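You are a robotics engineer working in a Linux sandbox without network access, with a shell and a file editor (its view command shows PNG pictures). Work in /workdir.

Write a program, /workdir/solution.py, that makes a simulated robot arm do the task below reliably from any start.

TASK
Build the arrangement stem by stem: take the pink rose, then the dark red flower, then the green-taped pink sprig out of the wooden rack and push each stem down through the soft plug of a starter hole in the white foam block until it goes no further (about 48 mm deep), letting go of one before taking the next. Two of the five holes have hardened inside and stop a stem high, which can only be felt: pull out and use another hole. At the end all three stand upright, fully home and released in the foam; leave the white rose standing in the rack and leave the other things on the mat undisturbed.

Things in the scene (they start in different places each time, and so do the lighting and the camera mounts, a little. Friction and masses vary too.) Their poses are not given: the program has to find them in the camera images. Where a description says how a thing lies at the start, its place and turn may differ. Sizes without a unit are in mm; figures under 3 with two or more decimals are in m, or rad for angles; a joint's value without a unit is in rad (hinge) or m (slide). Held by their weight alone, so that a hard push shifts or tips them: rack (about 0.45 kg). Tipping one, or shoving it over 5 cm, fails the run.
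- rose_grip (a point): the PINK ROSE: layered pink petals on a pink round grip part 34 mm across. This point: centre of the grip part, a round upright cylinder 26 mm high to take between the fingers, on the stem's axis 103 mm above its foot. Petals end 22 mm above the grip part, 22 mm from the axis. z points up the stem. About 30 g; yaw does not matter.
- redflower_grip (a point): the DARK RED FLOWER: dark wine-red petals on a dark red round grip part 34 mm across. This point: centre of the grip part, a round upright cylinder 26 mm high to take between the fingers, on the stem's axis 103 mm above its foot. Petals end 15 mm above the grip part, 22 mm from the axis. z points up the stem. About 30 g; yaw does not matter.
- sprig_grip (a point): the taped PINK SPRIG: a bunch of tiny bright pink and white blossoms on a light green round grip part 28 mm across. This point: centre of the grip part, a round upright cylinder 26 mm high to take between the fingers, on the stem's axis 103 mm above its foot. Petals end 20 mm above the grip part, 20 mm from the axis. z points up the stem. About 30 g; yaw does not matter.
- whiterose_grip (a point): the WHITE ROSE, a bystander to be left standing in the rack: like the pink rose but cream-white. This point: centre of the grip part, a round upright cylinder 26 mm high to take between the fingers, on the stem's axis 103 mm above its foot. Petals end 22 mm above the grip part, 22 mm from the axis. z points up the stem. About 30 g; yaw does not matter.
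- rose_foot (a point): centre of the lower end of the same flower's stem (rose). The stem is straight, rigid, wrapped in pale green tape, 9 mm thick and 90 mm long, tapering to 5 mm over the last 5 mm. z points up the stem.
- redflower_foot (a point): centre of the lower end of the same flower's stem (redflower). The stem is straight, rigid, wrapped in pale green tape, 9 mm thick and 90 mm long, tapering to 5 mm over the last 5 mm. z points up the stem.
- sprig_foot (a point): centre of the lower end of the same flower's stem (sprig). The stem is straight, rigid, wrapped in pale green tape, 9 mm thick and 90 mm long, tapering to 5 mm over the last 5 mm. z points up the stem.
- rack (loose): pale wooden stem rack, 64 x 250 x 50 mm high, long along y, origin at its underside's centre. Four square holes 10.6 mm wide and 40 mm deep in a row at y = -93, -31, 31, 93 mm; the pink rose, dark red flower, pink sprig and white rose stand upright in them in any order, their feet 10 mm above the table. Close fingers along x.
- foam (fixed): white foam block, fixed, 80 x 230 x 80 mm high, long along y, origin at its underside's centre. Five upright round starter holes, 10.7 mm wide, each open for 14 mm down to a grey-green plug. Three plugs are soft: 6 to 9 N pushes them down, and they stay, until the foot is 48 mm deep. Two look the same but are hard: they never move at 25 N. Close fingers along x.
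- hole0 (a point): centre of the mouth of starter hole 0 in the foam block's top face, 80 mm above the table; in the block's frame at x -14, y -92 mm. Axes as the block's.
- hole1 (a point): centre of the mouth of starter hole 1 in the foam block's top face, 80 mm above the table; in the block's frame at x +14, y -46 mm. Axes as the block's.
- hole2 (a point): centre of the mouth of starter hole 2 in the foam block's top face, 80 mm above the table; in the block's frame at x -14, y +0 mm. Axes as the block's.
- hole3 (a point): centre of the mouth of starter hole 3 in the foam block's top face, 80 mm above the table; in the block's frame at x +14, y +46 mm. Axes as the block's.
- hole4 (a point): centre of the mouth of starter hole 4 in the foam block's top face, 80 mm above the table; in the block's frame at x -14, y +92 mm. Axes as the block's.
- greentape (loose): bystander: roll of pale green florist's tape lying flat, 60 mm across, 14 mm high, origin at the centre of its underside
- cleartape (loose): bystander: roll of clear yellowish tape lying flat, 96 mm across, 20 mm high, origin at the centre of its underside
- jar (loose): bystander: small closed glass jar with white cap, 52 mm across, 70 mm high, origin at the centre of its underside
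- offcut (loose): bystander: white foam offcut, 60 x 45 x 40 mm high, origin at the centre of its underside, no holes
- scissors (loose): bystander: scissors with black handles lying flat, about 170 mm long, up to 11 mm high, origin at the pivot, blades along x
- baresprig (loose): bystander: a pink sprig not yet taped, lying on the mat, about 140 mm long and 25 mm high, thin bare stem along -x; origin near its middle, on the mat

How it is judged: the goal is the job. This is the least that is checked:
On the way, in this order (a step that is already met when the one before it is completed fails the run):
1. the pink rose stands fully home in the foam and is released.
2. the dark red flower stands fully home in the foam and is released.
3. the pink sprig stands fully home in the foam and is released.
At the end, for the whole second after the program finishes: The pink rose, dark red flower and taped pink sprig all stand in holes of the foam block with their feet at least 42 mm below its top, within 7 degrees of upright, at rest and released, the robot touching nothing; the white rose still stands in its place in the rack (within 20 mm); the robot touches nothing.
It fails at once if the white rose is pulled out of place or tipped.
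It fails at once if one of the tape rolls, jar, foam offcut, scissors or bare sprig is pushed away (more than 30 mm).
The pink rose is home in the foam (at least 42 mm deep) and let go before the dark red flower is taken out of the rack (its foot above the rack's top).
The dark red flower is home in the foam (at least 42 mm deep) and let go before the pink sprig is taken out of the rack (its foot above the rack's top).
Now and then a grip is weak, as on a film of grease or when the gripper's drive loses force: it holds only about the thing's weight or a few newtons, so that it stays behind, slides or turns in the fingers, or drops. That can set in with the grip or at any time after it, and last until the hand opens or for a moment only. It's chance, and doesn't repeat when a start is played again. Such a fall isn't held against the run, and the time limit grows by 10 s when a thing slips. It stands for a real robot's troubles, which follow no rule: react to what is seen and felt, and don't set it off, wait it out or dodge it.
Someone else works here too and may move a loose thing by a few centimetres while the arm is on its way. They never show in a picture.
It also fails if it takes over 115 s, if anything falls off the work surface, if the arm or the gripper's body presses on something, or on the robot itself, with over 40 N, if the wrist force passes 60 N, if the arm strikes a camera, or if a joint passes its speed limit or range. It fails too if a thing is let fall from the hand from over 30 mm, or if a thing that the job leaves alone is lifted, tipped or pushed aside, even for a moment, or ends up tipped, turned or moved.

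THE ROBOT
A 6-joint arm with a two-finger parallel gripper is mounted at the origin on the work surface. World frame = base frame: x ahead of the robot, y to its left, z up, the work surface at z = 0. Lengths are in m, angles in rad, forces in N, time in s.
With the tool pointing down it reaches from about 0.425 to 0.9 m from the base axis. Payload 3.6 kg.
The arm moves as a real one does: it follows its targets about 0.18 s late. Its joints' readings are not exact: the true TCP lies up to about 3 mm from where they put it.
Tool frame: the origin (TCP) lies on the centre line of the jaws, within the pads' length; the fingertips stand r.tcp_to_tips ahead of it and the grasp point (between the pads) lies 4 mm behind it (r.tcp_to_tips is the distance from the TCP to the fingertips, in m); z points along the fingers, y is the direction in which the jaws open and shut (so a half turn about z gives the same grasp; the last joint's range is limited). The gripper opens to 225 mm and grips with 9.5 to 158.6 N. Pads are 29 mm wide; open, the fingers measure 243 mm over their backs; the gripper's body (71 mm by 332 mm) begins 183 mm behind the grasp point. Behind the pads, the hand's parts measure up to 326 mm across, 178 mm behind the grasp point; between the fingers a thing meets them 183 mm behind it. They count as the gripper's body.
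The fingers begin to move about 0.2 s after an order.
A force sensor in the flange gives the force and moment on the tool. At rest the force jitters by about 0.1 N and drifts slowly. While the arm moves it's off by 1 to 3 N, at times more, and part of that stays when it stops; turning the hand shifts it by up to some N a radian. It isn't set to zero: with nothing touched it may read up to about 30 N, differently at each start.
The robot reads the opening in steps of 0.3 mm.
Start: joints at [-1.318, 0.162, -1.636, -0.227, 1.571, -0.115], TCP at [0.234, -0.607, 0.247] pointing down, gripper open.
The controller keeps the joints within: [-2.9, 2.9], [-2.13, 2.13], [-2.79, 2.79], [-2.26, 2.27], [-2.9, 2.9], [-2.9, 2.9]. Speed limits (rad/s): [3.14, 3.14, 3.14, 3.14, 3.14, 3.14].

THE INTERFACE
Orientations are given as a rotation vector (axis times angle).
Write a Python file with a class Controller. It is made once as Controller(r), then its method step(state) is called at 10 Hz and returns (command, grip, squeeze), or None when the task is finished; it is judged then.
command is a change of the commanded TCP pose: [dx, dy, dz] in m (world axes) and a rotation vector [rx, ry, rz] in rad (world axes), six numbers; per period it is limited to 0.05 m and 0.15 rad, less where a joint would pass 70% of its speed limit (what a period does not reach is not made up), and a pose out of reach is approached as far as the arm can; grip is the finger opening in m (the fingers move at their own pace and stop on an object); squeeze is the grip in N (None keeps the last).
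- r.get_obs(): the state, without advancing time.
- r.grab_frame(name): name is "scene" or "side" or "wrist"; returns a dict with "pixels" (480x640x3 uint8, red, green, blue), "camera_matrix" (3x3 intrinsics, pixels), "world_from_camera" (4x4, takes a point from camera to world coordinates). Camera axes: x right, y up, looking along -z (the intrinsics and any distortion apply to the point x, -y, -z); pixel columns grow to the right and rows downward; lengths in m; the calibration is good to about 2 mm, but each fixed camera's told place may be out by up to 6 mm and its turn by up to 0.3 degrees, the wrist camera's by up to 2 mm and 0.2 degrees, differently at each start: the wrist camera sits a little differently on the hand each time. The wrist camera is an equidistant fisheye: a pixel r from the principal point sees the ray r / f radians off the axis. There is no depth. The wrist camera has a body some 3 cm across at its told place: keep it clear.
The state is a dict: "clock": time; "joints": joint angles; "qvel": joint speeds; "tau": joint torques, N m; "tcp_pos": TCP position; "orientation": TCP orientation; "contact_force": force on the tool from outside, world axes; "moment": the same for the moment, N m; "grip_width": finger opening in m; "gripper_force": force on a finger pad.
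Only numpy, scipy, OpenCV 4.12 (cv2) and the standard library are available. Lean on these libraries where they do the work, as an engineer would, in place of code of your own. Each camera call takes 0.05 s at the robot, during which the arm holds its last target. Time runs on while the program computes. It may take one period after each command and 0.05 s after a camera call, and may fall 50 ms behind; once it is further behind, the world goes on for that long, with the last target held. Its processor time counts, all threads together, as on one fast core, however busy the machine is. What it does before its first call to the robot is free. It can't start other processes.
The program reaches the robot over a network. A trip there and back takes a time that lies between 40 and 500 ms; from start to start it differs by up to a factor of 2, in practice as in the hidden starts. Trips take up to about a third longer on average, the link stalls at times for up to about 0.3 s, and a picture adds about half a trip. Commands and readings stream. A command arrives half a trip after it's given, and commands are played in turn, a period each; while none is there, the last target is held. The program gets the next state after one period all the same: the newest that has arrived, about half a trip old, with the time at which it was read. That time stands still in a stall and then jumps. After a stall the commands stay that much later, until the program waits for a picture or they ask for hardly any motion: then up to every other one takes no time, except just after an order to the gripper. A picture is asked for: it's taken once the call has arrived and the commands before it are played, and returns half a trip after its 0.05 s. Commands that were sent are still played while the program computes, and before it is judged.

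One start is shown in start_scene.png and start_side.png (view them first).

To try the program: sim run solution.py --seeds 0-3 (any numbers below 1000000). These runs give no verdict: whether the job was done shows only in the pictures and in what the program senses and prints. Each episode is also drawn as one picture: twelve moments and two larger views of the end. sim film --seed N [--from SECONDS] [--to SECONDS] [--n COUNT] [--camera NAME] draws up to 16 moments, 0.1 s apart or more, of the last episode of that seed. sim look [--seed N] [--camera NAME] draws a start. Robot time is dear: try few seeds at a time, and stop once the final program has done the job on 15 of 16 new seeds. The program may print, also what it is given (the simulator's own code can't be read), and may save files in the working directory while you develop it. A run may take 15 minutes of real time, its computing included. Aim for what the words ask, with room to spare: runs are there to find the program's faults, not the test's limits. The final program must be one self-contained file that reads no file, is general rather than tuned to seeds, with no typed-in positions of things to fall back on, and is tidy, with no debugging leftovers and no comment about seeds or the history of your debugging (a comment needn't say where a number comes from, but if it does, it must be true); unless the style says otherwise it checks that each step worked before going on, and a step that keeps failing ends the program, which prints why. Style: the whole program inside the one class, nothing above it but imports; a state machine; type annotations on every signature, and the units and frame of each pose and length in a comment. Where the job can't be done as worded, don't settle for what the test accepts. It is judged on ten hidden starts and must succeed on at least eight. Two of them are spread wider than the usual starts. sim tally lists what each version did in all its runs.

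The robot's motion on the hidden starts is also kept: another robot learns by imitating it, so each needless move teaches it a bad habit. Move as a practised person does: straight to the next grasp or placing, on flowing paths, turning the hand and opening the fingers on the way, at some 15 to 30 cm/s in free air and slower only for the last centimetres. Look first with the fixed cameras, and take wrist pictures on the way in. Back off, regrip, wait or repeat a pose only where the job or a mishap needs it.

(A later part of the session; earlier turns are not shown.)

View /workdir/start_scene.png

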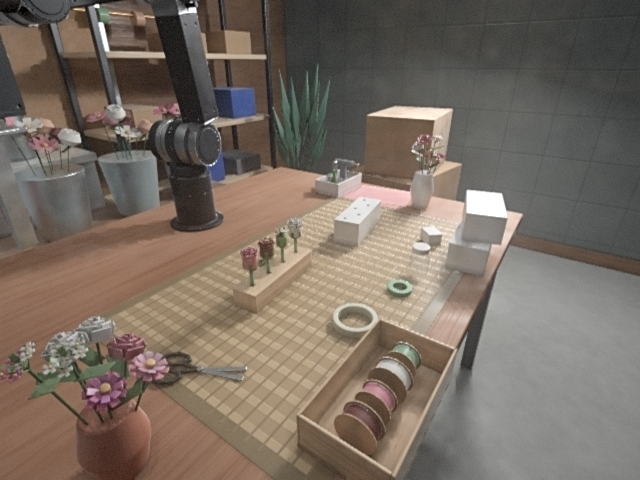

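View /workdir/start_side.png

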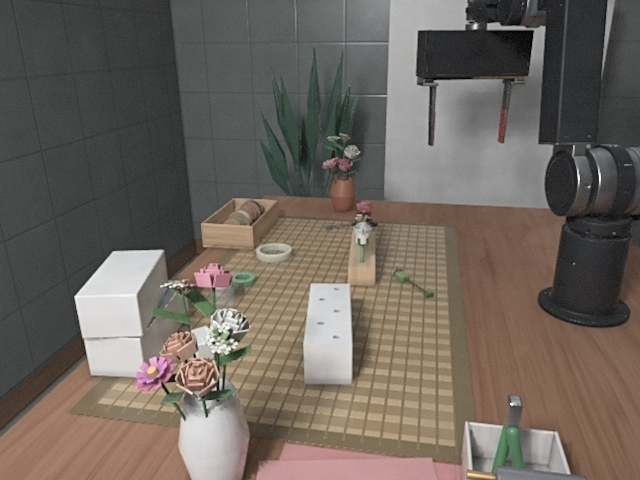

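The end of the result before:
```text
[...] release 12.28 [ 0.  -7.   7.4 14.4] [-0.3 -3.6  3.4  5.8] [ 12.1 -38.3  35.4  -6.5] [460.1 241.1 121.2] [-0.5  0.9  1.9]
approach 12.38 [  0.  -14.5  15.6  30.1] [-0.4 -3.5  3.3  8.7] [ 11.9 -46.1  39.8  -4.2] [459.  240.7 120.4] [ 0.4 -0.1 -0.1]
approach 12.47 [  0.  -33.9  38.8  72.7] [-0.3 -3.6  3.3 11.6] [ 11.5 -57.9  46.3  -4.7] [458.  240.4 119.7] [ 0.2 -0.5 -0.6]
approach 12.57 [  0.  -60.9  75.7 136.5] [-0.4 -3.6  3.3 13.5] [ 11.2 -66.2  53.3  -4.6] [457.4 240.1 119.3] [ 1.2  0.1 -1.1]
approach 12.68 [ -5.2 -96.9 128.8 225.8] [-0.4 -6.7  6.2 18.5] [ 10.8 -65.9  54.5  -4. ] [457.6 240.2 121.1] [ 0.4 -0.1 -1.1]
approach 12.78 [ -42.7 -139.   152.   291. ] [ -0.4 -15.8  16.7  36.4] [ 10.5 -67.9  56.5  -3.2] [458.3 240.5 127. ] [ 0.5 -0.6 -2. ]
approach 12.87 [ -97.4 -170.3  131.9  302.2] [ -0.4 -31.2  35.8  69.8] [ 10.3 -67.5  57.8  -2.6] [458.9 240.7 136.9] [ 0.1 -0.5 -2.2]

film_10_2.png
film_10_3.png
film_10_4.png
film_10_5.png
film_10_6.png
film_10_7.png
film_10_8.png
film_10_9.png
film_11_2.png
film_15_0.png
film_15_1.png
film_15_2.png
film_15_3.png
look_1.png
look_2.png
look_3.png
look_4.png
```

```bash
cd /workdir; cat > vw.py <<'E'
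import cv2,numpy as np,pickle,sys
from solution import Controller as C
rows=[]
for a in sys.argv[1:]:
    s,t0=a.split(':');d=pickle.load(open(f'data/r{s}.pkl','rb'));T=[]
    for st,n,f,o,todo,head,foot in d['w']:
        if n!='wrist' or o['clock']<float(t0) or len(T)==7: continue
        im=cv2.resize(f['pixels'][215:355,275:340],None,fx=4,fy=4,interpolation=cv2.INTER_CUBIC);cv2.putText(im,'%s %.1f'%(st,o['clock']),(5,20),0,.7,(0,0,255))
        if 'foot' in f:
            for u,c in((C._project(dict(f,world_from_camera=d['X']),f['foot']-[0,0,.005]),(255,0,0)),(C._project(f,np.r_[f['hole'],.08]),(255,255,0))):
                cv2.circle(im,tuple(np.round((u-[275,215]+.5)*4-.5).astype(int).tolist()),2,c,-1)
        T.append(im)
    rows.append(np.hstack(T+[0*T[0]]*(7-len(T))))
cv2.imwrite('m0.png',np.vstack(rows)[...,::-1])
E
python3 vw.py 1:21 0:15
```

View /workdir/m0.png

View /workdir/pics/film_15_3.png

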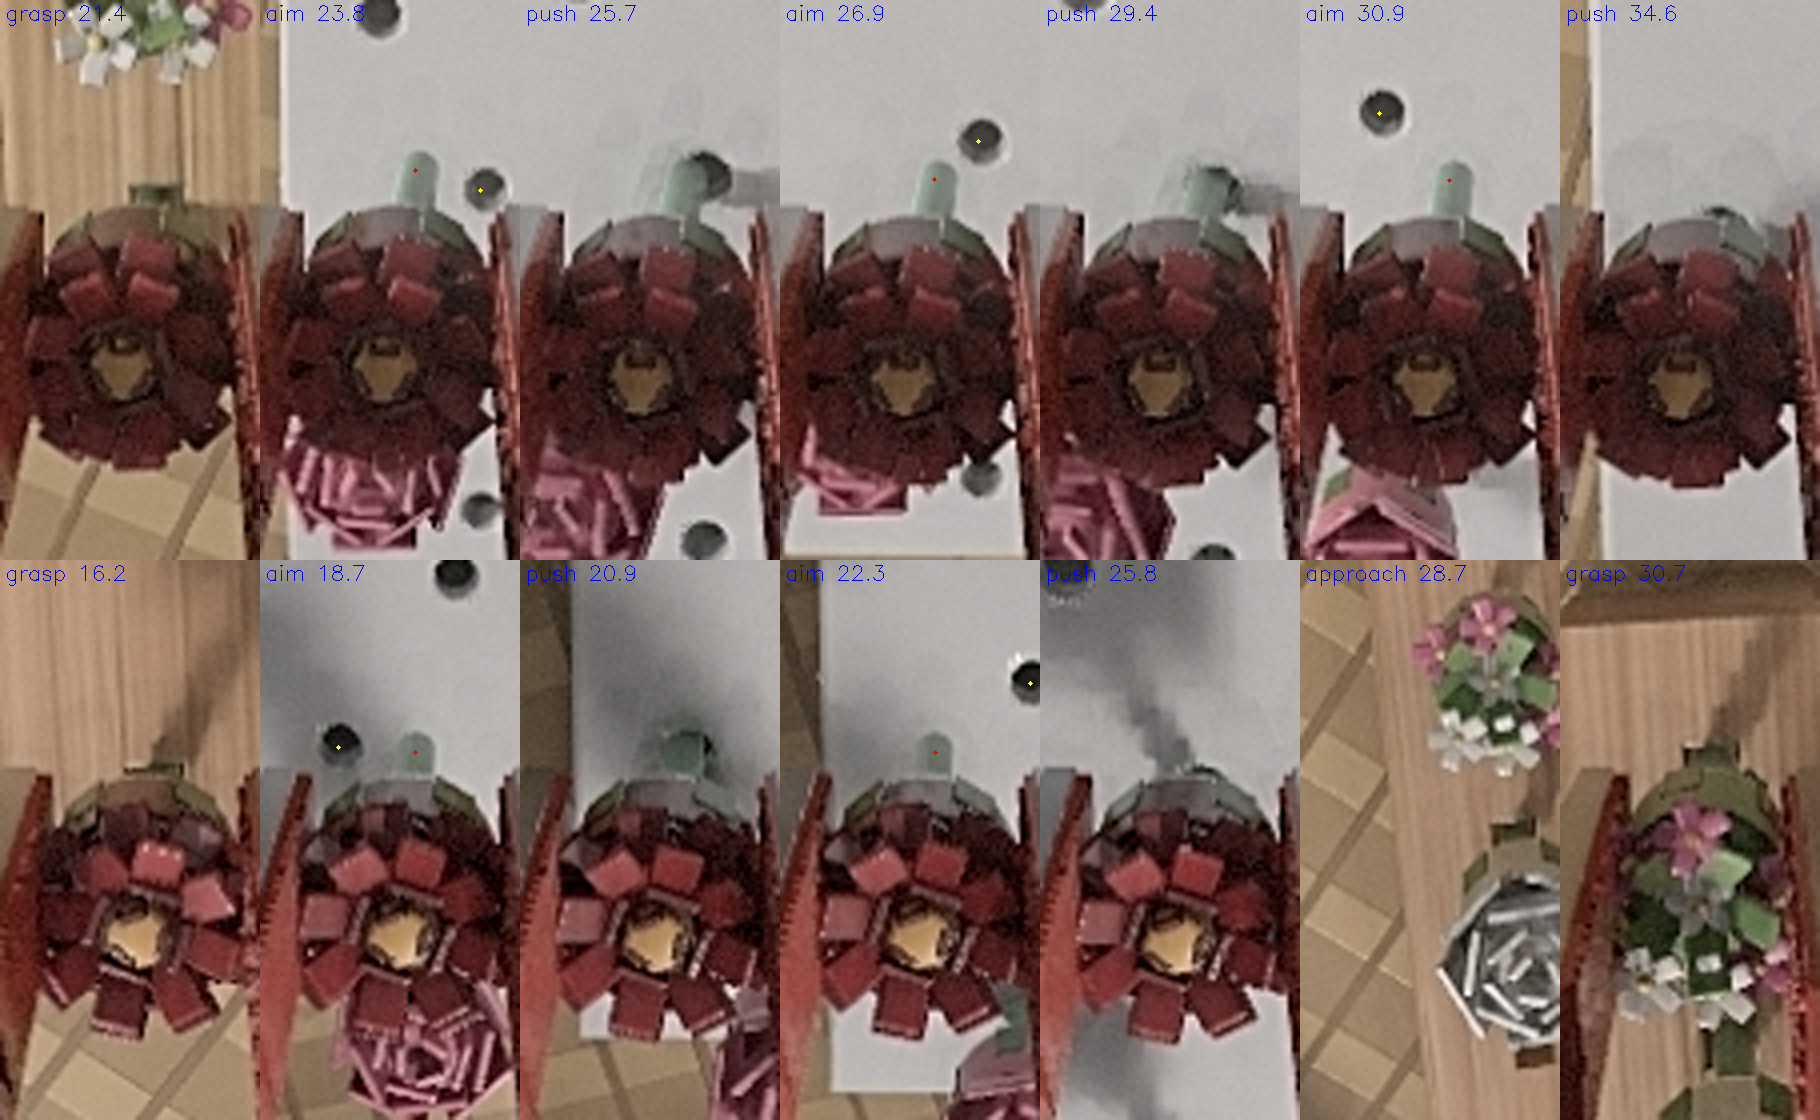

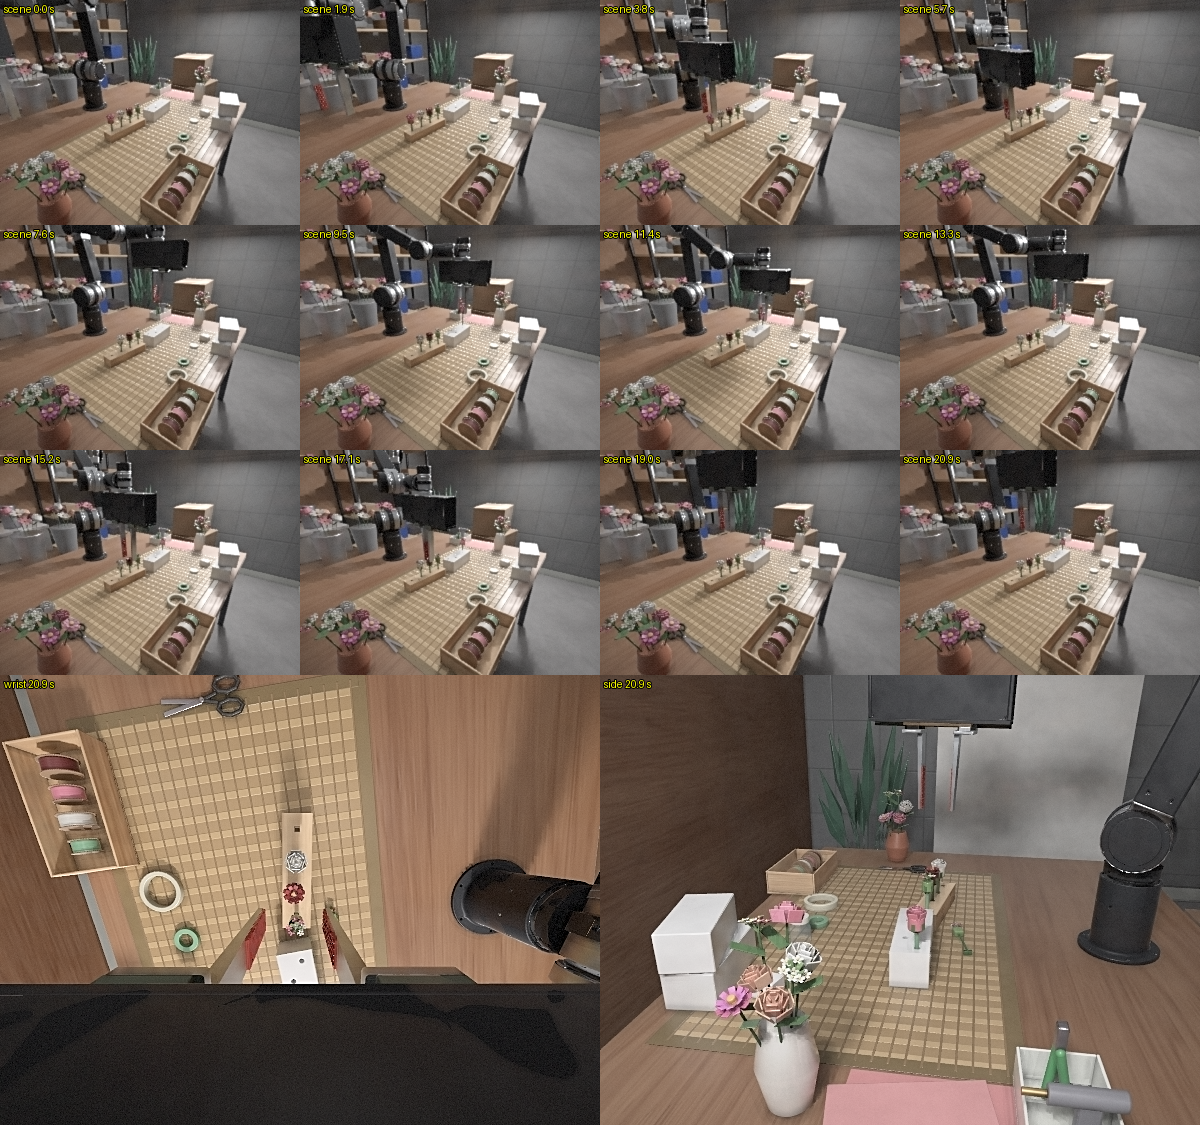

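```bash
cd /workdir; cat > ed.py <<'E'
p=open('/workdir/solution.py').read()
def rep(a,b):
    global p
    assert a in p,a
    p=p.replace(a,b)
def cut(a,b,new=''):
    global p
    i=p.index(a);j=p.index(b,i);p=p[:i]+new+p[j:]
def save(): open('/workdir/solution.py','w').write(p)
E
cat > e1.py <<'E'
from ed import *
rep("from scipy.spatial","from scipy.optimize import differential_evolution\nfrom scipy.spatial")
rep("    RACK_PITCH =","    RACK_TOP = 0.050  # m, world z\n    RACK_PITCH =")
rep("    RACK_FLOOR =","    STEM_WIDTH = 0.009  # m\n    RACK_FLOOR =")
rep("    PLUG_DEPTH =","    HOLE_RADIUS = 0.00535  # m\n    PLUG_DEPTH =")
rep("\n    PERIOD =","    WRIST_JOINT = (0.241, 0.380)  # m from the TCP to joint 4, towards the base and up, with the fingers down\n\n    PERIOD =")
rep("TURN_SPEED = 0.9","TURN_SPEED = 1.2")
rep("    SQUEEZE =","    SLANT = 0.7  # rad: the pitch for taking a lying flower, about half of the turn that stands it up\n    SQUEEZE =")
rep('''"search": self._search}''','''"search": self._search,
                       "straighten": self._straighten, "pick_up": self._pick_up, "lay_down": self._lay_down}''')
rep("        self.opening = self.OPENING  # m\n","        self.hold_back = 0.0  # rad by which joint 4 is kept behind that pose\n        self.opening = self.OPENING  # m\n        self.width = 0.0  # m: the size of what the fingers should be holding\n")
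rep("m, world xy of the flowers in the rack","m, world xy of each flower's place in the rack")
rep("holes neither filled nor found hard, the next first","the empty holes, in the order in which to try them")
rep("self.untried","self.empty")
rep("        self.head_patch = np.zeros((1, 1, 3), np.uint8)  # how the head looked when it was gripped\n","""        self.head_patch = np.zeros((1, 1, 3), np.uint8)  # how the head looked when it was gripped
        self.first_views: list[dict] = []  # the fixed cameras' pictures from before anything was moved
        self.search_views: list[dict] = []  # the pictures taken in search of a dropped flower
        self.stray = (np.zeros(3), np.zeros(3))  # a dropped flower's foot (m, world) and the direction up its stem
""")
rep("        self._adopt_holes(holes)\n        return \"approach\"","        self._adopt_holes(holes)\n        self.first_views = frames\n        return \"approach\"")
cut("    def _approach","    def _aim",'''    def _approach(self) -> State:
        """Goes over the next flower and finds it exactly, wherever the rack now stands."""
        name = self.todo[0]
        self.opening = self.OPENING
        yield from self._hop(np.r_[self.racked[name], self.HOVER], self.rack_yaw)
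        seen = self._find_heads(self._grab("wrist"), {n: self.racked[n] for n in self.todo + ["white"]})
        if not seen:
            return self._retry("the rack isn't where it stood", "search")
        guide = name if name in seen else next(iter(seen))
        shift = seen[guide] - self.racked[guide]  # m, world
        self.racked = {n: xy + shift for n, xy in self.racked.items()}
        if np.linalg.norm(shift) > 0.015:
            return self._retry("the rack has moved", "approach")
        return "grasp" if name in seen else self._retry("it isn't in the rack", "search")

    def _grasp(self) -> State:
        """Lowers the open fingers round the grip part and closes them."""
        xy = self.racked[self.todo[0]]
        self.free_force = self.obs["contact_force"]
        path = [np.r_[xy, self.HOVER - 0.03], np.r_[xy, self.RACK_FLOOR + self.GRIP_HEIGHT - self.BITE]]
        if not (yield from self._travel(path, blend=0.015, ends=(0.12, 0.05), alarm=self._bumped)):
            return self._retry("the fingers meet something on the way down", "approach")
        if not (yield from self._close(self.GRIP_WIDTH[self.todo[0]])):
            return self._retry("the fingers miss it", "search")
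        self._note_grip(np.r_[xy, self.RACK_FLOOR], np.array([0.0, 0.0, 1.0]))
        if self.obs["gripper_force"] < self.SQUEEZE / 2:
            print("the grip feels weak: taking it again")
            yield from self._loosen(0.012, 0.3)
            yield from self._close(self.width)
            self._note_grip(np.r_[xy, self.RACK_FLOOR], np.array([0.0, 0.0, 1.0]))
        return "carry"

    def _carry(self) -> State:
        """Lifts the stem clear and takes it to the foam."""
        start = self.position
        if (yield from self._ferry(self.RACK_TOP)):
            return "aim"
        left_in_rack = np.linalg.norm(self.obs["tcp_pos"] - np.r_[self.racked[self.todo[0]], start[2]]) < 0.1
        return self._retry("it slips out of the fingers", "approach" if left_in_rack else "search")

''')
cut("        for spot in self._dark_spots(frame, self._hole()","        pitch = self._upright_pitch()",'''        for spot in self._dark_spots(frame, self._hole(), (0.025, 0.025), 0.0003):
            if np.linalg.norm(spot - self._hole()) < 0.005:
                self.holes[self.empty[0]] = spot
        slide = self._track_head(frame)
        self.foot_sure = self._track_foot(frame) and slide == 0 and abs(self.pitch) < 0.2
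''')
cut("    def _push","    def _retry",'''    def _push(self) -> State:
        """Pushes the stem in until it stops, and tells from the depth what stopped it."""
        stopped = yield from self._press()
        felt = self._depth(self.obs["tcp_pos"])
        yield self._command(np.r_[self.position[:2], self.obs["tcp_pos"][2] + 0.001], self.yaw, self.pitch)
        frame = self._grab("wrist")
        if self._lost():
            return self._retry("it slips out of the fingers", "search")
        self._track_head(frame)
        seen = self._depth(self.obs["tcp_pos"])  # m, less than was felt if the flower has slid in the fingers
        depth = min(felt, seen)
        if stopped and depth > self.HOME_DEPTH - 0.008:
            return "release"
        missed = depth < self.PLUG_DEPTH / 2
        if not missed and (not stopped or depth > self.PLUG_DEPTH + 0.010):
            return self._retry("the stem jams" if stopped else "it slides in the fingers when pushed", "regrip")
        self.foot = self.foot + self._up() * (seen - (0.0 if missed else self.PLUG_DEPTH))
        if missed:
            return self._retry("the stem misses the hole", "pull_out")
        self.empty.append(self.empty.pop(0))
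        return self._retry("the hole is hard", "pull_out")

    def _regrip(self) -> State:
        """Takes a fresh grip while the hole holds the stem, briskly, before the flower can lean away."""
        ridden_up = max(self.GRIP_HEIGHT - self.BITE + self.foot @ self._up(), 0.0)  # m along the stem
        yield from self._loosen(0.012, 0.2)
        yield from self._travel([self.position + [0, 0, ridden_up]], ends=(0.15, 0.15))
        self.head, self.foot = self.head - ridden_up * self._up(), self.foot - ridden_up * self._up()
        if not (yield from self._close(self.width)):
            return self._retry("it slips out of the fingers", "search")
        self._track_head(self._grab("wrist"))
        head = (self._measured_pose() @ np.r_[self.head, 1])[:3]  # m, world
        if np.linalg.norm(head[:2] - self._hole()) > 0.004:
            yield from self._travel([self.position + np.r_[self._hole() - head[:2], 0] * 0.8], ends=(0.02, 0.02))
            self._note_grip(np.r_[self._hole(), head[2] - self.HEAD_HEIGHT[self.todo[0]]], np.array([0.0, 0.0, 1.0]))
        self.foot_sure = False
        return "push"

    def _pull_out(self) -> State:
        """Draws the stem straight out and moves on to the hole that is to be tried next."""
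        if (yield from self._ferry(self.FOAM_TOP)):
            return "aim"
        return self._retry("it slips out of the fingers", "search")

    def _release(self) -> State:
        """Lets go of a flower that is home; after the last one, lifts the hand clear."""
        self.opening = self.OPENING
        for _ in range(20):
            yield from self._hold(self.PERIOD)
            if self.obs["grip_width"] > self.width + 0.001:
                break
        else:
            return self._retry("the fingers don't open", "release")
        print(f"{self.todo.pop(0)} is home in hole {self.empty.pop(0)}")
        if self.todo:
            return "approach"
        yield from self._travel([np.r_[self.position[:2], self.HOVER + 0.02]], ends=(0.08, 0.12))
        return "done"

    def _search(self) -> State:
        """Looks for a flower that has got away, with all three cameras and then again from just above it."""
        self.opening = self.OPENING
        place = self.obs["tcp_pos"][:2]  # m, world
        tries = self.mishaps.get((self.todo[0], "it is nowhere to be seen"), 0)
        yaw = np.arctan2(place[1], place[0]) - np.pi / 2
        offset = [-0.1 - 0.12 * (tries % 2), -0.05 * tries, 0]  # m, tool: a new viewpoint each time
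        yield from self._hop(np.r_[place, 0.3] + self._attitude(yaw, 0.0).apply(offset), yaw)
        self.search_views = [self._grab(name) for name in ("scene", "side", "wrist")]
        stray = self._find_stray(place, 0.3)
        if stray is not None:
            grip = stray[0] + self.GRIP_HEIGHT * stray[1]  # m, world
            yield from self._hop(np.r_[grip[:2], max(self.HOVER, grip[2] + 0.07)], self._yaw_for(*stray))
            self.search_views.append(self._grab("wrist"))
            stray = self._find_stray(grip[:2], 0.06)
        if stray is None:
            return self._retry("it is nowhere to be seen", "search")
        foot, up = self.stray = stray
        if self._hole_holding(foot, up) is not None:
            return "straighten"
        if up[2] > 0.95 and foot[2] < self.RACK_TOP - 0.02:
            self.racked[self.todo[0]] = (foot + self.GRIP_HEIGHT * up)[:2]
            return "approach"
        return "pick_up"

    def _straighten(self) -> State:
        """Takes hold of a flower that was left leaning in a hole, and draws it upright about its foot."""
        foot, up = self.stray
        self.empty.insert(0, self.empty.pop(self.empty.index(self._hole_holding(foot, up))))
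        grip = foot + self.GRIP_HEIGHT * up  # m, world
        self.free_force = self.obs["contact_force"]
        path = [grip + [0, 0, 0.05], grip - [0, 0, self.BITE]]
        if not (yield from self._travel(path, self.foam_yaw, blend=0.01, ends=(0.04, 0.02), alarm=self._bumped)):
            return self._retry("the fingers meet something on the way down", "search")
        yield from self._close(self.GRIP_WIDTH[self.todo[0]])
        if self.obs["grip_width"] < self.width - 0.004:
            return self._retry("the fingers miss it", "search")
        yield from self._travel([np.r_[self._hole(), self.position[2] + 0.002]], ends=(0.02, 0.02))
        on_plug = self.FOAM_TOP - self.PLUG_DEPTH  # m, world z: the foot's place unless it is plainly deeper
        self._note_grip(np.r_[self._hole(), on_plug if foot[2] > on_plug - 0.008 else foot[2]], np.array([0.0, 0.0, 1.0]))
        self.foot_sure = False
        return "push"

    def _pick_up(self) -> State:
        """Takes a fallen flower from above: by the grip part, or by the stem if the fingers have no room there."""
        foot, up = self.stray
        yaw = self._yaw_for(foot, up)
        holds = [(self.GRIP_HEIGHT, self.GRIP_WIDTH[self.todo[0]])] + [(s, self.STEM_WIDTH) for s in (0.07, 0.05, 0.03)]
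        for gap, (station, width) in product((0.012, 0.006, 0.003), holds):  # m each side; m up the stem, m across
            point = foot + station * up
            reach = width / 2 + gap + 0.010  # m, tool y of the fingers' backs
            fingers = point + self._attitude(yaw, 0.0).apply(list(product((-0.017, 0, 0.017), (-reach, 0, reach), (0,))))
            ground = self._ground(fingers[:, :2]).max()  # m, world z
            if ground < point[2]:
                break
        else:
            print(f"giving up with {self.todo[0]}: it has fallen where the fingers can't get at it")
            return "failed"
        self.opening = width + 2 * gap
        level = max(point[2] - self.BITE, ground + self.r.tcp_to_tips + (0.004 if station == self.GRIP_HEIGHT else 0.0))
        yield from self._travel([np.r_[point[:2], self.position[2] - 0.02], np.r_[point[:2], level + 0.01]], yaw,
                                blend=0.01, ends=(0.08, 0.03))
        yield from self._touch_down(level)
        if not (yield from self._close(width)):
            yield from self._loosen(2 * gap, 0.4)
            yield from self._travel([np.r_[point[:2], self.HOVER]])
            return self._retry("the fingers miss it", "search")
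        squared = self._attitude(yaw, 0.0).apply([-np.hypot(*up[:2]), 0, -up[2]])  # the jaws turn it square to them
        self._note_grip(point - station * squared, squared)
        return "carry" if station == self.GRIP_HEIGHT and up[2] > np.sin(self.SLANT) else "lay_down"

    def _lay_down(self) -> State:
        """Lays the flower on clear mat and takes it again at a slant, from which the hand can stand it upright."""
        spot = self._clear_spot()
        if spot is None:
            print(f"giving up with {self.todo[0]}: there is no room on the mat to take it again")
            return "failed"
        xy, yaw = spot
        width = self.GRIP_WIDTH[self.todo[0]]
        rise = np.arctan2(width / 2 - 0.003, 0.09)  # rad: the slope of a lying flower
        up = self._attitude(yaw, 0.0).apply([-np.cos(rise), 0, -np.sin(rise)])
        grip = np.r_[xy, 0.003 + self.GRIP_HEIGHT * up[2]]  # m, world
        foot = grip - self.GRIP_HEIGHT * up
        pitch = np.pi / 2 - rise - self._lean()
        goal = foot - self._attitude(yaw, pitch).apply(self.foot * [1, 0, 1])
        height = self.HOVER + max(self.foot[2], 0.0)  # m, world z of the TCP with the foot above everything
        yield from self._travel([np.r_[self.position[:2], height], np.r_[goal[:2], height]], yaw, pitch, ends=(0.04, 0.1))
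        if not (yield from self._travel([goal + [0, 0, 0.012]], ends=(0.1, 0.03), alarm=self._lost)):
            return self._retry("it slips out of the fingers", "search")
        yield from self._touch_down(goal[2])
        self.opening = width + 0.016
        yield from self._hold(0.5)
        goal = grip - self._attitude(yaw, self.SLANT).apply([-0.003, 0, 0.001])  # the pads' lower corners just clear the mat
        yield from self._travel([goal + [0, 0, 0.012]], pitch=self.SLANT)
        yield from self._touch_down(goal[2])
        if not (yield from self._close(width)):
            return self._retry("the fingers miss it", "search")
        self._note_grip(foot, up)
        return "carry"

''')
cut("    def _upright_pitch","    def _position_for_foot",'''    def _hole_holding(self, foot: np.ndarray, up: np.ndarray) -> Optional[int]:
        """The hole in which a flower stands, if any, given its foot (m, world) and the direction up its stem."""
        if up[2] < 0.85:
            return None
        mouth = (foot + up * (self.FOAM_TOP - foot[2]) / up[2])[:2]
        return next((i for i in self.empty if np.linalg.norm(self.holes[i] - mouth) < 0.02), None)

    def _yaw_for(self, foot: np.ndarray, up: np.ndarray) -> float:
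        """The yaw for taking a dropped flower (foot in m, world): if it lies, with the camera over its stem."""
        if self._hole_holding(foot, up) is not None:
            return self.foam_yaw
        if up[2] > 0.95:
            return self.rack_yaw
        grip = foot + self.GRIP_HEIGHT * up
        middle = np.arctan2(grip[1], grip[0]) - 0.15  # rad: the yaw with the last joint in the middle of its range
        turn = self.yaw - middle + np.angle(-(up[0] + 1j * up[1]) * np.exp(-1j * self.yaw))
        return float(middle + np.clip(turn if abs(turn) < np.pi + 0.1 else np.angle(np.exp(1j * turn)), -2.8, 2.8))

    def _standing(self) -> np.ndarray:
        """The feet (m, world) of the other flowers, in the rack and in the foam."""
        return np.array([np.r_[self.racked[name], self.RACK_FLOOR] for name in self.todo[1:] + ["white"]]
                        + [np.r_[self.holes[i], self.FOAM_TOP - self.HOME_DEPTH] for i in range(5) if i not in self.empty])

    def _ground(self, xy: np.ndarray) -> np.ndarray:
        """The height (m, world z) of the mat, the rack or the foam at points (..., 2; m, world)."""
        places = np.array(list(self.racked.values())) @ [1, 1j]
        places = places[np.argsort((places * np.exp(-1j * self.rack_yaw)).real)]
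        turn, middle = np.polyfit(self.HOLES, self.holes @ [1, 1j], 1)
        blocks = ((places.mean(), np.angle(places[3] - places[0]), 0.125, 0.032, self.RACK_TOP),
                  (middle, np.angle(1j * turn), 0.115, 0.040, self.FOAM_TOP))  # centre, heading, half sides, top
        height = np.zeros(xy.shape[:-1])
        for centre, heading, length, width, top in blocks:
            local = (xy @ [1, 1j] - centre) * np.exp(-1j * heading)
            height[(np.abs(local.real) < length) & (np.abs(local.imag) < width)] = top
        return height

    def _up(self) -> np.ndarray:
        """The direction up the held stem, in the tool frame."""
        return (self.head - self.foot) / np.linalg.norm(self.head - self.foot)

    def _lean(self) -> float:
        """The angle (rad) from the fingers to the held stem, positive with its foot towards the camera."""
        return float(np.arctan2(*-self._up()[[0, 2]]))

    def _upright_pitch(self) -> float:
        """The pitch that stands the held stem upright; a lean within the holes' play needs no change."""
        return -self._lean() if abs(self._lean() + self.pitch) > 0.04 else self.pitch

''')
cut("    def _command","    def _hold",'''    def _sent_pose(self) -> tuple[np.ndarray, Rotation]:
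        """The commanded TCP position (m, world) and attitude, with joint 4 held back."""
        outwards = np.r_[self.position[:2], 0] / np.linalg.norm(self.position[:2])
        lever = self.WRIST_JOINT[0] * outwards - [0, 0, self.WRIST_JOINT[1]]
        swing = Rotation.from_rotvec(self.hold_back * np.cross(outwards, [0, 0, 1]))
        return self.position - lever + swing.apply(lever), swing * self._attitude(self.yaw, self.pitch)

    def _command(self, position: np.ndarray, yaw: float, pitch: float) -> Command:
        """One period's command that takes the commanded pose to a position (m, world) and an attitude.

        When the arm starts to rise, joint 4 breaks away before the big joints and would drag the stem sideways in
        its hole, so it is held back a little while rising.
        """
        before = self._sent_pose()
        self.hold_back = float(np.clip(self.hold_back + 3 * (position[2] - self.position[2]), -0.0015, 0.007))
        self.position, self.yaw, self.pitch = position, yaw, pitch
        after = self._sent_pose()
        return np.r_[after[0] - before[0], (after[1] * before[1].inv()).as_rotvec()], self.opening, self.SQUEEZE

''') if False else None
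i=ed_i=None
cut("    def _command",'    def _hold(self','''    def _sent_pose(self) -> tuple[np.ndarray, Rotation]:
        """The commanded TCP position (m, world) and attitude, with joint 4 held back."""
        outwards = np.r_[self.position[:2], 0] / np.linalg.norm(self.position[:2])
        lever = self.WRIST_JOINT[0] * outwards - [0, 0, self.WRIST_JOINT[1]]
        swing = Rotation.from_rotvec(self.hold_back * np.cross(outwards, [0, 0, 1]))
        return self.position - lever + swing.apply(lever), swing * self._attitude(self.yaw, self.pitch)

    def _command(self, position: np.ndarray, yaw: float, pitch: float) -> Command:
        """One period's command that takes the commanded pose to a position (m, world) and an attitude.

        When the arm starts to rise, joint 4 breaks away before the big joints and would drag the stem sideways in
        its hole, so it is held back a little while rising.
        """
        before = self._sent_pose()
        self.hold_back = float(np.clip(self.hold_back + 3 * (position[2] - self.position[2]), -0.0015, 0.007))
        self.position, self.yaw, self.pitch = position, yaw, pitch
        after = self._sent_pose()
        return np.r_[after[0] - before[0], (after[1] * before[1].inv()).as_rotvec()], self.opening, self.SQUEEZE

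''')
cut("    def _close","    def _bumped",'''    def _hop(self, goal: np.ndarray, yaw: float) -> Motion:
        """Takes the empty hand to a position (m, world) above the flowers, rising clear of them first."""
        rise = [np.r_[self.position[:2], self.HOVER + 0.01]] if self.position[2] < self.HOVER - 0.005 else []
        return (yield from self._travel(rise + [goal], yaw, 0.0, 0.04, (0.08, 0.12)))

    def _ferry(self, rim: float) -> Motion:
        """Lifts the held foot straight past a rim (m, world z) and on to the next hole, over any flower in the way."""
        start, goal = self.position, self._aiming_position()
        gaps = np.linalg.norm(np.linspace(start[:2], goal[:2], 60)[:, None] - self._standing()[:, :2], axis=-1)
        arch = 0.06 if gaps.min() < 0.042 + abs(self.foot[0]) else 0.04 * np.linalg.norm((goal - start)[:2])  # m
        path = [np.r_[start[:2], goal[2] + arch], goal + [0, 0, arch], goal]
        blend = min(0.065, arch - self._depth(goal) + self.FOAM_TOP - rim - 0.01)
        return (yield from self._travel(path, self.foam_yaw, self._upright_pitch(), blend, (0.02, 0.08), self._lost))

    def _touch_down(self, level: float) -> Generator[Command, None, None]:
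        """Lowers the TCP gently to a level (m, world z), or to just above whatever it touches first."""
        yield from self._hold(0.3)
        free = self.obs["contact_force"][2]
        for _ in range(40):
            height = self.obs["tcp_pos"][2]
            if self.obs["contact_force"][2] - free > 7:
                yield self._command(np.r_[self.position[:2], height + 0.001], self.yaw, self.pitch)
                return
            if height < level + 0.0015:
                return
            target = max(level, min(self.position[2], height - 0.004))
            yield self._command(np.r_[self.position[:2], target], self.yaw, self.pitch)

    def _loosen(self, play: float, seconds: float) -> Generator[Command, None, None]:
        """Opens the fingers by a little (m) more than what they hold."""
        self.opening = self.width + play
        yield from self._hold(seconds)

    def _close(self, width: float) -> Motion:
        """Closes the fingers; True if they stop on something of this width (m)."""
        self.width, self.opening = width, max(width - 0.012, 0.0)
        yield from self._hold(0.5)
        for _ in range(15):
            if self.obs["grip_width"] < self.opening + 0.002 or (self.obs["gripper_force"] > 0 and not self._lost()):
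                break
            yield from self._hold(self.PERIOD)
        return not self._lost()

    def _press(self) -> Motion:
        """Lowers the held stem; True once it meets a firm stop, False if it only slides in the fingers.

        The readings come late, so wherever a stop may come the command leads the arm by no more than the few
        millimetres that its give turns into a safe force.
        """
        free = [self.obs["contact_force"][2]]  # N: readings from before the plug
        floor = self.FOAM_TOP + self.r.tcp_to_tips + 0.004 + 0.015 * abs(self.pitch)  # m, world z: fingertips just clear
        lead, slid, pushed, firm = 0.0035, 0.0, 0.0, 0  # m, m, m, readings
        clock, last, loaded = self.obs["clock"], self._depth(self.obs["tcp_pos"]), False
        if last > 0:
            free = [self.free_force[2]]
        for _ in range(120):
            depth = self._depth(self.obs["tcp_pos"])
            force = self.obs["contact_force"][2] - np.median(free)
            if self.obs["clock"] > clock:
                if depth < self.PLUG_DEPTH - 0.003 and force < 3:
                    self.free_force = self.obs["contact_force"]
                    free.append(self.free_force[2])
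                firm = firm + 1 if force > self.STOP_FORCE and depth - last < 0.0015 else 0
                slid = slid + depth - last if depth > self.PLUG_DEPTH + 0.002 and force < self.SLIP_FORCE else 0.0
                pushed = pushed + depth - last if loaded and force > self.SLIP_FORCE else 0.0
                if depth - last < 0.0002 and self._depth(self.position) > depth + lead - 0.001:
                    lead = min(lead + 0.0003, 0.010)
                clock, last, loaded = self.obs["clock"], depth, force > self.SLIP_FORCE and depth > self.PLUG_DEPTH - 0.002
            if firm >= 2 or force > 1.5 * self.STOP_FORCE:
                return True
            if slid > 0.008 or depth > self.HOME_DEPTH + 0.012 or self.obs["tcp_pos"][2] < floor + 0.002 or self._lost():
                return False
            clear_to = self.PLUG_DEPTH if self.foot_sure else -0.008  # m: the depth down to which no stop is expected
            if pushed > 0.0012 and force < self.STOP_FORCE:
                clear_to = self.HOME_DEPTH - 0.001
            advance = np.clip(max(depth, clear_to) + lead - self._depth(self.position), 0, self.PUSH_SPEED * self.PERIOD)
            yield self._command(np.r_[self.position[:2], max(self.position[2] - advance, floor)], self.yaw, self.pitch)
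        return False

    def _lost(self) -> bool:
        """Whether the fingers' opening shows that they aren't on what they should hold."""
        return abs(self.obs["grip_width"] - self.width) > 0.004

''')
rep("for gap in (0.012, 0.004)]","for gap in gaps]")
rep("        path = [self._position_for_foot(np.r_[self._hole(), self.FOAM_TOP + gap]","        gaps = (0.012, 0.004) if self.foot_sure else (0.018, 0.010)  # m from the foot down to the foam\n        path = [self._position_for_foot(np.r_[self._hole(), self.FOAM_TOP + gap]")
cut("    def _tool_view","    # ------------------------------------------------------------------ camera geometry",'''    def _tool_view(self, frame: dict, image: np.ndarray, centre: np.ndarray, half: Sequence[float], cell: float,
                   tilt: float = 0.0) -> np.ndarray:
        """A wrist image redrawn on a plane through centre (m, tool) that is square to tool z but for a tilt about y."""
        plane = centre + self._grid((0, 0), half, cell, 0.0) @ Rotation.from_euler("y", tilt).as_matrix().T
        return self._sample(dict(frame, world_from_camera=self.tool_from_camera), image, plane)

    def _note_grip(self, foot: np.ndarray, up: np.ndarray) -> None:
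        """Records how the flower just gripped sits in the hand, from its foot (m, world) and its stem's direction."""
        frame = self._grab("wrist")
        to_tool = np.linalg.inv(self._measured_pose())[:3]
        self.foot = to_tool @ np.r_[foot, 1]
        self.head = to_tool @ np.r_[foot + up * self.HEAD_HEIGHT[self.todo[0]], 1]
        self.head_patch = self._tool_view(frame, frame["pixels"], self.head, (0.017, 0.012), 0.0005)

    def _track_head(self, frame: dict) -> float:
        """Follows the head by its place and size in the picture; returns how far (m) it has slid up in the fingers."""
        cell, reach, up = 0.0005, np.array([0.016, 0.002]), self._up()  # m; m, tool xy
        best, slide, aside = 0.35, 0.0, 0.0
        for rise in np.arange(-0.036, 0.047, 0.002):
            view = self._tool_view(frame, frame["pixels"], self.head + rise * up, reach + (0.017, 0.012), cell)
            _, score, _, (_, row) = cv2.minMaxLoc(cv2.matchTemplate(view, self.head_patch, cv2.TM_CCOEFF_NORMED))
            sideways = row * cell - reach[0]
            score -= 4 * abs(sideways) + abs(rise)  # a slide along the stem is likelier than one across it
            if score > best:
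                best, slide, aside = score, rise, sideways
        self.dbg = (round(float(best), 2), round(slide * 1e3), round(aside * 1e3))
        slide, aside = slide * (abs(slide) > 0.005), aside * (abs(aside) > 0.003)  # less is within the error
        self.head, self.foot = self.head + slide * up + [aside, 0, 0], self.foot + slide * up
        return float(slide)

    def _track_foot(self, frame: dict) -> bool:
        """Finds the stem's green end where it shows past the head; False if it doesn't show."""
        cell, reach, half = 0.00025, np.array([0.02, 0.005]), (0.006, 0.008)  # m, in the plane across the stem
        green = np.float32(frame["pixels"]) @ np.float32([-0.6, 1, -0.4])  # about nil on foam, shadow and mat alike
        stem = Rotation.from_euler("y", self._lean())
        foot = self.foot * [1, 0, 1]  # m, tool: the pads centre the stem
        sight = stem.inv().apply(self.tool_from_camera[:3, 3] - foot)
        shoulder = -0.005 * sight[0] / -sight[2]  # m: where the top of the taper shows in the plane of the foot
        x, y, _ = np.moveaxis(self._grid((0.002 + shoulder / 2, 0.0), half, cell, 0.0), -1, 0)
        outside = np.minimum(np.hypot(np.maximum(x - shoulder, 0), y) - self.STEM_WIDTH / 2, np.hypot(x, y) - 0.0025)
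        end = np.float32(self._ramp(outside, 0.0012, -0.0012))
        view = self._tool_view(frame, green, foot + stem.apply([x.mean(), 0, 0]), reach + half, cell, self._lean())
        match = cv2.matchTemplate(view, end, cv2.TM_CCOEFF_NORMED)
        contrast = cv2.matchTemplate(view, end, cv2.TM_CCOEFF) / (end.var() * end.size)
        _, score, _, (col, row) = cv2.minMaxLoc(match * (contrast > 2.5))
        self.dbg = (round(score, 2), round(float(contrast[row, col]), 1))
        if score > 0.75:
            self.foot = foot + stem.apply(np.r_[np.array([row, col]) * cell - reach, 0])
        elif (self.todo[0], "the stem misses the hole") in self.mishaps:
            self.foot = self.foot - stem.apply([0.005, 0, 0])  # it must have swung out of sight behind the head
        return score > 0.75

''')
rep('''                spots.append(grid[0, 0, :2] + centres[i, ::-1] * cell)
        return np.reshape(spots, (-1, 2))
''','''                spot = self._rim_centre(dip, centres[i], cell) if frame["fisheye"] else centres[i]
                spots.append(grid[0, 0, :2] + spot[::-1] * cell)
        return np.reshape(spots, (-1, 2))

    def _rim_centre(self, dip: np.ndarray, spot: np.ndarray, cell: float) -> np.ndarray:
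        """A hole's centre (cells, each cell m wide) from its rim: a lit wall pulls the dark spot off centre."""
        off_rim = (np.linalg.norm(self._grid((0, 0), (0.0078, 0.0078), cell, 0.0), axis=-1) - self.HOLE_RADIUS) / 0.0005
        edge = np.float32(-off_rim * np.exp(-off_rim ** 2 / 2))
        play = round(0.002 / cell)
        patch = cv2.getRectSubPix(self._ramp(dip, 0.05, 0.35), (len(edge) + 2 * play,) * 2, tuple(spot))
        return spot + cv2.minMaxLoc(cv2.matchTemplate(patch, edge, cv2.TM_CCORR))[3] - play
''')
rep("    def _clear_of_hand",'''    def _stray_colours(self, frame: dict) -> np.ndarray:
        """An image of how much each pixel looks like the current flower's green parts (0) and its petals (1)."""
        a, b, _ = self._chroma(frame["pixels"])
        green = self._ramp(0.4 * b - a, 0.0, 0.1)
        petals = self._ramp(a - b, 0.14, 0.3)
        if self.todo[0] == "sprig":
            petals = cv2.dilate(petals, self._disc(4))
        clear = self._clear_of_hand(frame) if frame["fisheye"] else np.ones_like(green)
        for foot in self._standing():
            head = foot + list(product((-0.02, 0.02), (-0.02, 0.02), (0.09, 0.138)))
            cv2.fillConvexPoly(clear, cv2.convexHull(np.int32(self._project(frame, head))), 0)
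        return cv2.GaussianBlur(np.dstack([green, petals]) * clear[..., None], (0, 0), 2.0)

    def _find_stray(self, place: np.ndarray, radius: float) -> Optional[tuple[np.ndarray, np.ndarray]]:
        """Foot (m, world) and stem direction of the dropped flower, sought within radius (m) of a place (m, world xy).

        Its outline is fitted to all the search's pictures at once; what was already there at the start counts against it.
        """
        green, petals = 0, 1
        body, rows = (green, (0.094, 0.103, 0.112)) if self.todo[0] == "sprig" else (petals, (0.106, 0.116, 0.126))
        stem = np.arange(0.005, 0.09, 0.013)
        parts = [(stem, (0,), green, 1.0), (stem, (-0.011, 0.011), green, -0.4), ((-0.007,), (0,), green, -1.0),
                 (rows, (-0.01, 0, 0.01), body, 1.0), (rows, (-0.028, 0.028), body, -0.6), ((0.126,), (0,), petals, 2.0)]
        # Test points: m up the stem, m to its side, the colour looked for there and its weight.
        along, beside, colour, weight = np.array([(s, t, c, w) for ss, ts, c, w in parts for s in ss for t in ts]).T
        weights = np.eye(2)[np.int32(colour)] * weight[:, None] / weight[weight > 0].sum()
        total = sum(1.0 if frame["fisheye"] else 0.5 for frame in self.search_views)
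        views = [(frame, self._stray_colours(frame), (1.0 if frame["fisheye"] else 0.5) / total) for frame in self.search_views]
        views += [(frame, self._stray_colours(frame), -0.25) for frame in self.first_views]
        for frame, colours, _ in views[-2:]:
            own = np.r_[self.first_places[self.todo[0]], 0] + list(product((-0.03, 0.03), (-0.03, 0.03), (0.04, 0.15)))
            cv2.fillConvexPoly(colours, cv2.convexHull(np.int32(self._project(frame, own))), (0, 0))

        def misfit(poses: np.ndarray) -> np.ndarray:
            """For columns of a grip part's centre (m, world) and a stem direction."""
            grip, up = poses[:3].T, poses[3:].T / np.linalg.norm(poses[3:], axis=0)[:, None]
            axis = grip[:, None] + up[:, None] * (along - self.GRIP_HEIGHT)[:, None]
            cost = 0.3 * axis[..., 2].mean(1) + 20 * np.maximum(0.003 - axis[..., 2].min(1), 0)  # things come to rest low
            for frame, colours, share in views:
                side = np.cross(up, grip - frame["world_from_camera"][:3, 3])
                side /= np.linalg.norm(side, axis=1, keepdims=True) + 1e-9
                cost -= share * (self._sample(frame, colours, axis + side[:, None] * beside[:, None]) * weights).sum((1, 2))
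            return cost

        lowest = self.GRIP_WIDTH[self.todo[0]] / 2  # m, world z
        blobs = []
        for z in np.linspace(lowest, 0.18, 9):
            grid = self._grid(place, (radius, radius), 0.004, z)
            vote = cv2.blur(sum(share * self._sample(frame, colours, grid)[..., body] for frame, colours, share in views), (7, 7))
            peaks = vote * (vote == cv2.dilate(vote, self._disc(5)))
            blobs += list(grid.reshape(-1, 3)[np.argsort(-peaks, None)[:3]])
        ups = np.array([(np.cos(e) * np.cos(h), np.cos(e) * np.sin(h), np.sin(e))
                        for e in (-0.7, -0.3, 0.13, 0.5, 0.9, 1.35) for h in np.arange(0, 2 * np.pi, 0.15 / np.cos(e))])
        guesses = np.vstack([np.c_[blob - (rows[1] - self.GRIP_HEIGHT) * ups, ups] for blob in blobs])
        bounds = [(c - radius - 0.02, c + radius + 0.02) for c in place] + [(lowest, 0.19)] + [(-1.1, 1.1)] * 3
        fit = differential_evolution(misfit, bounds, init=guesses[np.argsort(misfit(guesses.T))[:60]], maxiter=80,
                                     tol=1e-3, vectorized=True, updating="deferred", polish=False, rng=0)
        up = fit.x[3:] / np.linalg.norm(fit.x[3:])
        self.dbg = (round(fit.fun, 2), fit.x[:3] * 1e3, up * 100)
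        return (fit.x[:3] - self.GRIP_HEIGHT * up, up) if fit.fun < -0.25 else None

    def _clear_spot(self) -> Optional[tuple[np.ndarray, float]]:
        """The nearest place (m, world xy) and a yaw with bare mat for a lying flower and room for the slanted hand."""
        cell = 0.005  # m
        grid = self._grid(*self.WORKSPACE, cell, 0.0)
        seen, cluttered = np.zeros(grid.shape[:2], bool), self._ground(grid[..., :2]) > 0
        own = np.linalg.norm(grid[..., None, :2] - (self.stray[0] + np.arange(0, 0.14, 0.02)[:, None] * self.stray[1])[:, :2],
                             axis=-1).min(-1) < 0.03
        for frame in self.search_views[2:]:
            a, b, _ = self._chroma(self._sample(frame, cv2.blur(frame["pixels"], (3, 3)), grid))
            shown = self._sample(frame, self._clear_of_hand(frame), grid) > 0.99
            inner = cv2.erode(np.uint8(shown), self._disc(2)) > 0
            cluttered |= inner & ~own & ((a < 0.1) | (b < 0.15))
            seen |= inner
        room = cv2.distanceTransform(np.uint8(seen & ~cluttered), cv2.DIST_L2, 3) * cell  # m to the nearest thing
        spots = grid[::2, ::2, :2].reshape(-1, 2) @ [1, 1j]  # x + iy
        spots = spots[np.abs(np.abs(spots) - self.INNER_REACH - 0.09) < 0.09]
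        best, found = -np.inf, None
        for turn in (-1.3, -1.6, -1.9, -2.2):  # rad from straight outwards: headings that keep the arm well unfolded
            heading = np.exp(1j * (np.angle(spots) + turn))[:, None]
            line = (spots[:, None] + heading * np.arange(-0.08, 0.11, 0.02) - grid[0, 0, :2] @ [1, 1j]) / cell
            margin = cv2.remap(room, np.float32(line.imag), np.float32(line.real), cv2.INTER_LINEAR).min(1)
            flowers = (self._standing()[:, :2] @ [1, 1j] - spots[:, None]) / heading
            under_body = ((np.abs(flowers.real + 0.15) < 0.085) & (np.abs(flowers.imag) < 0.2)).any(1)
            score = 10 * np.minimum(margin, 0.05) - np.abs(spots - self.position[:2] @ [1, 1j])
            score[under_body | (margin < 0.036)] = -np.inf
            if score.max() > best:
                spot = spots[score.argmax()]
                best, found = score.max(), (np.array([spot.real, spot.imag]), float(np.angle(spot) + turn))
        return found

    def _clear_of_hand''')
rep("        self.first_views = frames\n","        self.first_views, self.first_places = frames, dict(racked)\n")
rep("        self.search_views: list","        self.first_places: dict[str, np.ndarray] = {}  # m, world xy of the flowers in those pictures\n        self.search_views: list")
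rep('''        self.obs = self.r.get_obs()
        return frame''','''        self.obs = self.r.get_obs()
        return dict(frame, opening=self.obs["grip_width"])''')
rep('inner = self.obs["grip_width"] / 2','inner = frame["opening"] / 2')
save()
E
python3 e1.py; cat >> devtail.py <<'E'
    def _find_stray(s,*a):
        v=super()._find_stray(*a); print('   stray',s.dbg); s.search_views[-1]['stray']=v; return v
E
sed -i 's/^    def _find_heads(s,f,e):/    def _find_heads(s,f,e):\n        if not VERB: v=super()._find_heads(f,e); n=s.todo[0]; print("heads",s.dbg[n],(v[n]-e[n])*1e3 if n in v else None); return v/; s/^Base=Controller/Base=Controller;VERB=0/' devtail.py
bash go.sh 3-6
```

```text
seed 3: ran (43.24 s, 1.19 s of it while the program computed)
  : {'wrist_N': 32.31, 'joint_speed': 0.29}
  printed:
    0.0 approach | heads [0.82, 0.49, -0.1] [-1.2 -1. ]
    2.8 grasp | 4.7 carry |    head (0.91, -2, -1) depth -45.3
       foot (0.95, 4.8) [-0.7  0.  91.4]
    7.9 aim | 8.9 push |    head (0.89, 0, -1) depth 49.2
    11.7 release | rose is home in hole 4
    12.5 approach | heads [0.81, 0.64, 0.02] [-0.   0.1]
    14.3 grasp | the grip feels weak: taking it again
    17.2 carry |    head (0.92, 0, 0) depth -44.8
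       foot (0.96, 6.7) [-1.7  0.  91.2]
    19.8 aim | 20.8 push |    head (0.9, -2, -1) depth 15.0
    trying again with red: the hole is hard
    22.0 pull_out |    head (0.93, 0, 0) depth -39.5
       foot (0.96, 7.0) [-1.1  0.  90.2]
    23.4 aim | 24.3 push |    head (0.9, 2, 1) depth 48.3
    26.7 release | red is home in hole 2
    27.5 approach | heads [0.81, 0.01, 0.16] [1.5 1. ]
    28.8 grasp | 30.7 carry |    head (0.88, 0, 0) depth -37.6
       foot (0.96, 7.1) [-1.4  0.5 91.3]
    32.5 aim | 33.5 push |    head (0.71, 0, 0) depth 15.2
    trying again with sprig: the hole is hard
    34.7 pull_out |    head (0.71, 0, 0) depth -40.5
       foot (0.96, 6.3) [-1.4  1.7 90. ]
    36.1 aim | 37.0 push |    head (0.77, -2, -1) depth 48.8
    39.4 release | sprig is home in hole 0
    40.9 done | KEY 97338934
seed 4: ran (46.03 s, 1.08 s of it while the program computed)
  : {'wrist_N': 25.41, 'joint_speed': 0.26}
  printed:
    numpy/_core/fromnumeric.py:3860: RuntimeWarning: Mean of empty slice.
      return _methods._mean(a, axis=axis, dtype=dtype,
    numpy/_core/_methods.py:144: RuntimeWarning: invalid value encountered in divide
      ret = ret.dtype.type(ret / rcount)
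    0.0 approach | heads [0.58, 0.46, -0.07] [ 4.8 -7.4]
    2.6 grasp | 4.5 carry |    head (0.88, -6, -1) depth -39.3
       foot (0.97, 6.3) [ 1.2 -0.5 97.5]
    8.5 aim | 9.4 push |    head (0.88, 0, -1) depth 16.3
    trying again with rose: the hole is hard
    13.2 pull_out |    head (0.87, -2, -1) depth -38.7
       foot (0.97, 5.7) [ 1.9 -0.3 95.3]
    14.5 aim | 15.5 push |    head (0.78, -2, -2) depth 48.1
    18.0 release | rose is home in hole 3
    18.7 approach | heads [0.7, 0.52, 0.1] [-3.6 -0.3]
    20.9 grasp | the grip feels weak: taking it again
    23.8 carry |    head (0.92, 0, 0) depth -43.5
       foot (0.97, 6.1) [-1.4 -1.  91.2]
    26.4 aim | 27.4 push |    head (0.91, 0, -1) depth 49.1
    30.0 release | red is home in hole 2
    30.8 approach | heads [0.73, 0.02, 0.19] [4.3 2.7]
    33.2 grasp | 35.1 carry |    head (0.9, 0, 0) depth -45.4
       foot (0.96, 5.3) [ 0.9 -0.7 91.4]
    38.3 aim | 39.4 push |    head (0.88, 0, -1) depth 48.8
    42.3 release | sprig is home in hole 1
    43.8 done | KEY 70405462
seed 5: ran (45.63 s, 1.14 s of it while the program computed)
  : {'wrist_N': 28.57, 'joint_speed': 0.45}
  printed:
    0.0 approach | heads [0.8, 0.5, -0.11] [-4.9 -1.3]
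    3.7 grasp | 5.7 carry |    head (0.82, 0, 0) depth -45.1
       foot (0.96, 5.9) [-1.5  0.  91.5]
    8.8 aim | 9.8 push |    head (0.78, -2, -1) depth 15.0
    trying again with rose: the hole is hard
    11.3 pull_out |    head (0.81, 2, 1) depth -38.4
       foot (0.97, 7.1) [-1.   0.3 90.5]
    12.7 aim | 13.7 push |    head (0.78, -2, -1) depth 14.0
    trying again with rose: the hole is hard
    14.9 pull_out |    head (0.8, 2, 1) depth -37.7
       foot (0.97, 6.7) [-1.   0.5 90.5]
    16.3 aim | 17.3 push |    head (0.79, 2, 0) depth 48.1
    19.9 release | rose is home in hole 2
    20.8 approach | heads [0.82, 0.67, 0.0] [-0.3  0.6]
    23.1 grasp | 24.9 carry |    head (0.8, 0, 0) depth -44.9
       foot (0.92, 4.2) [-1.6 -0.3 91.4]
    28.1 aim | 29.1 push |    head (0.77, 0, -1) depth 49.0
    31.9 release | red is home in hole 1
    32.9 approach | heads [0.8, 0.03, 0.15] [0.6 0.1]
    34.3 grasp | 36.2 carry |    head (0.63, 0, 0) depth -39.6
       foot (0.96, 9.2) [-1.3  0.3 91.3]
    38.1 aim | 39.1 push |    head (0.69, 2, 0) depth 49.5
    41.7 release | sprig is home in hole 0
    43.3 done | KEY 106578706
seed 6: ran (42.97 s, 1.0 s of it while the program computed)
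  : {'wrist_N': 32.38, 'joint_speed': 0.29}
  printed:
    0.0 approach | heads [0.84, 0.5, -0.1] [-0.1 -0.1]
    2.8 grasp | 4.6 carry |    head (0.8, 0, 0) depth -44.5
       foot (0.96, 4.9) [-0.8  0.3 91.5]
    8.4 aim | 9.3 push |    head (0.77, 0, -1) depth 48.8
    12.0 release | rose is home in hole 4
    12.7 approach | heads [0.81, 0.65, 0.01] [3.5 1.1]
    15.0 grasp | 16.9 carry |    head (0.71, 0, 0) depth -44.0
       foot (0.97, 5.0) [-1.7  0.5 91.5]
    19.9 aim | 20.8 push |    head (0.7, -2, -1) depth 14.9
    trying again with red: the hole is hard
    22.0 pull_out |    head (0.72, 0, 0) depth -38.4
       foot (0.97, 6.5) [-1.4  1.  90.6]
    23.4 aim | 24.4 push |    head (0.72, 0, -1) depth 48.3
    26.9 release | red is home in hole 2
    27.6 approach | heads [0.79, 0.01, 0.17] [-5.4 -0.1]
    30.3 grasp | 32.4 carry |    head (0.62, 0, 0) depth -44.9
       foot (0.96, 4.9) [-0.3 -0.5 91.3]
    35.9 aim | 36.8 push |    head (0.66, 0, -1) depth 48.8
    39.3 release | sprig is home in hole 1
    40.8 done | KEY 90298751
4 run
```

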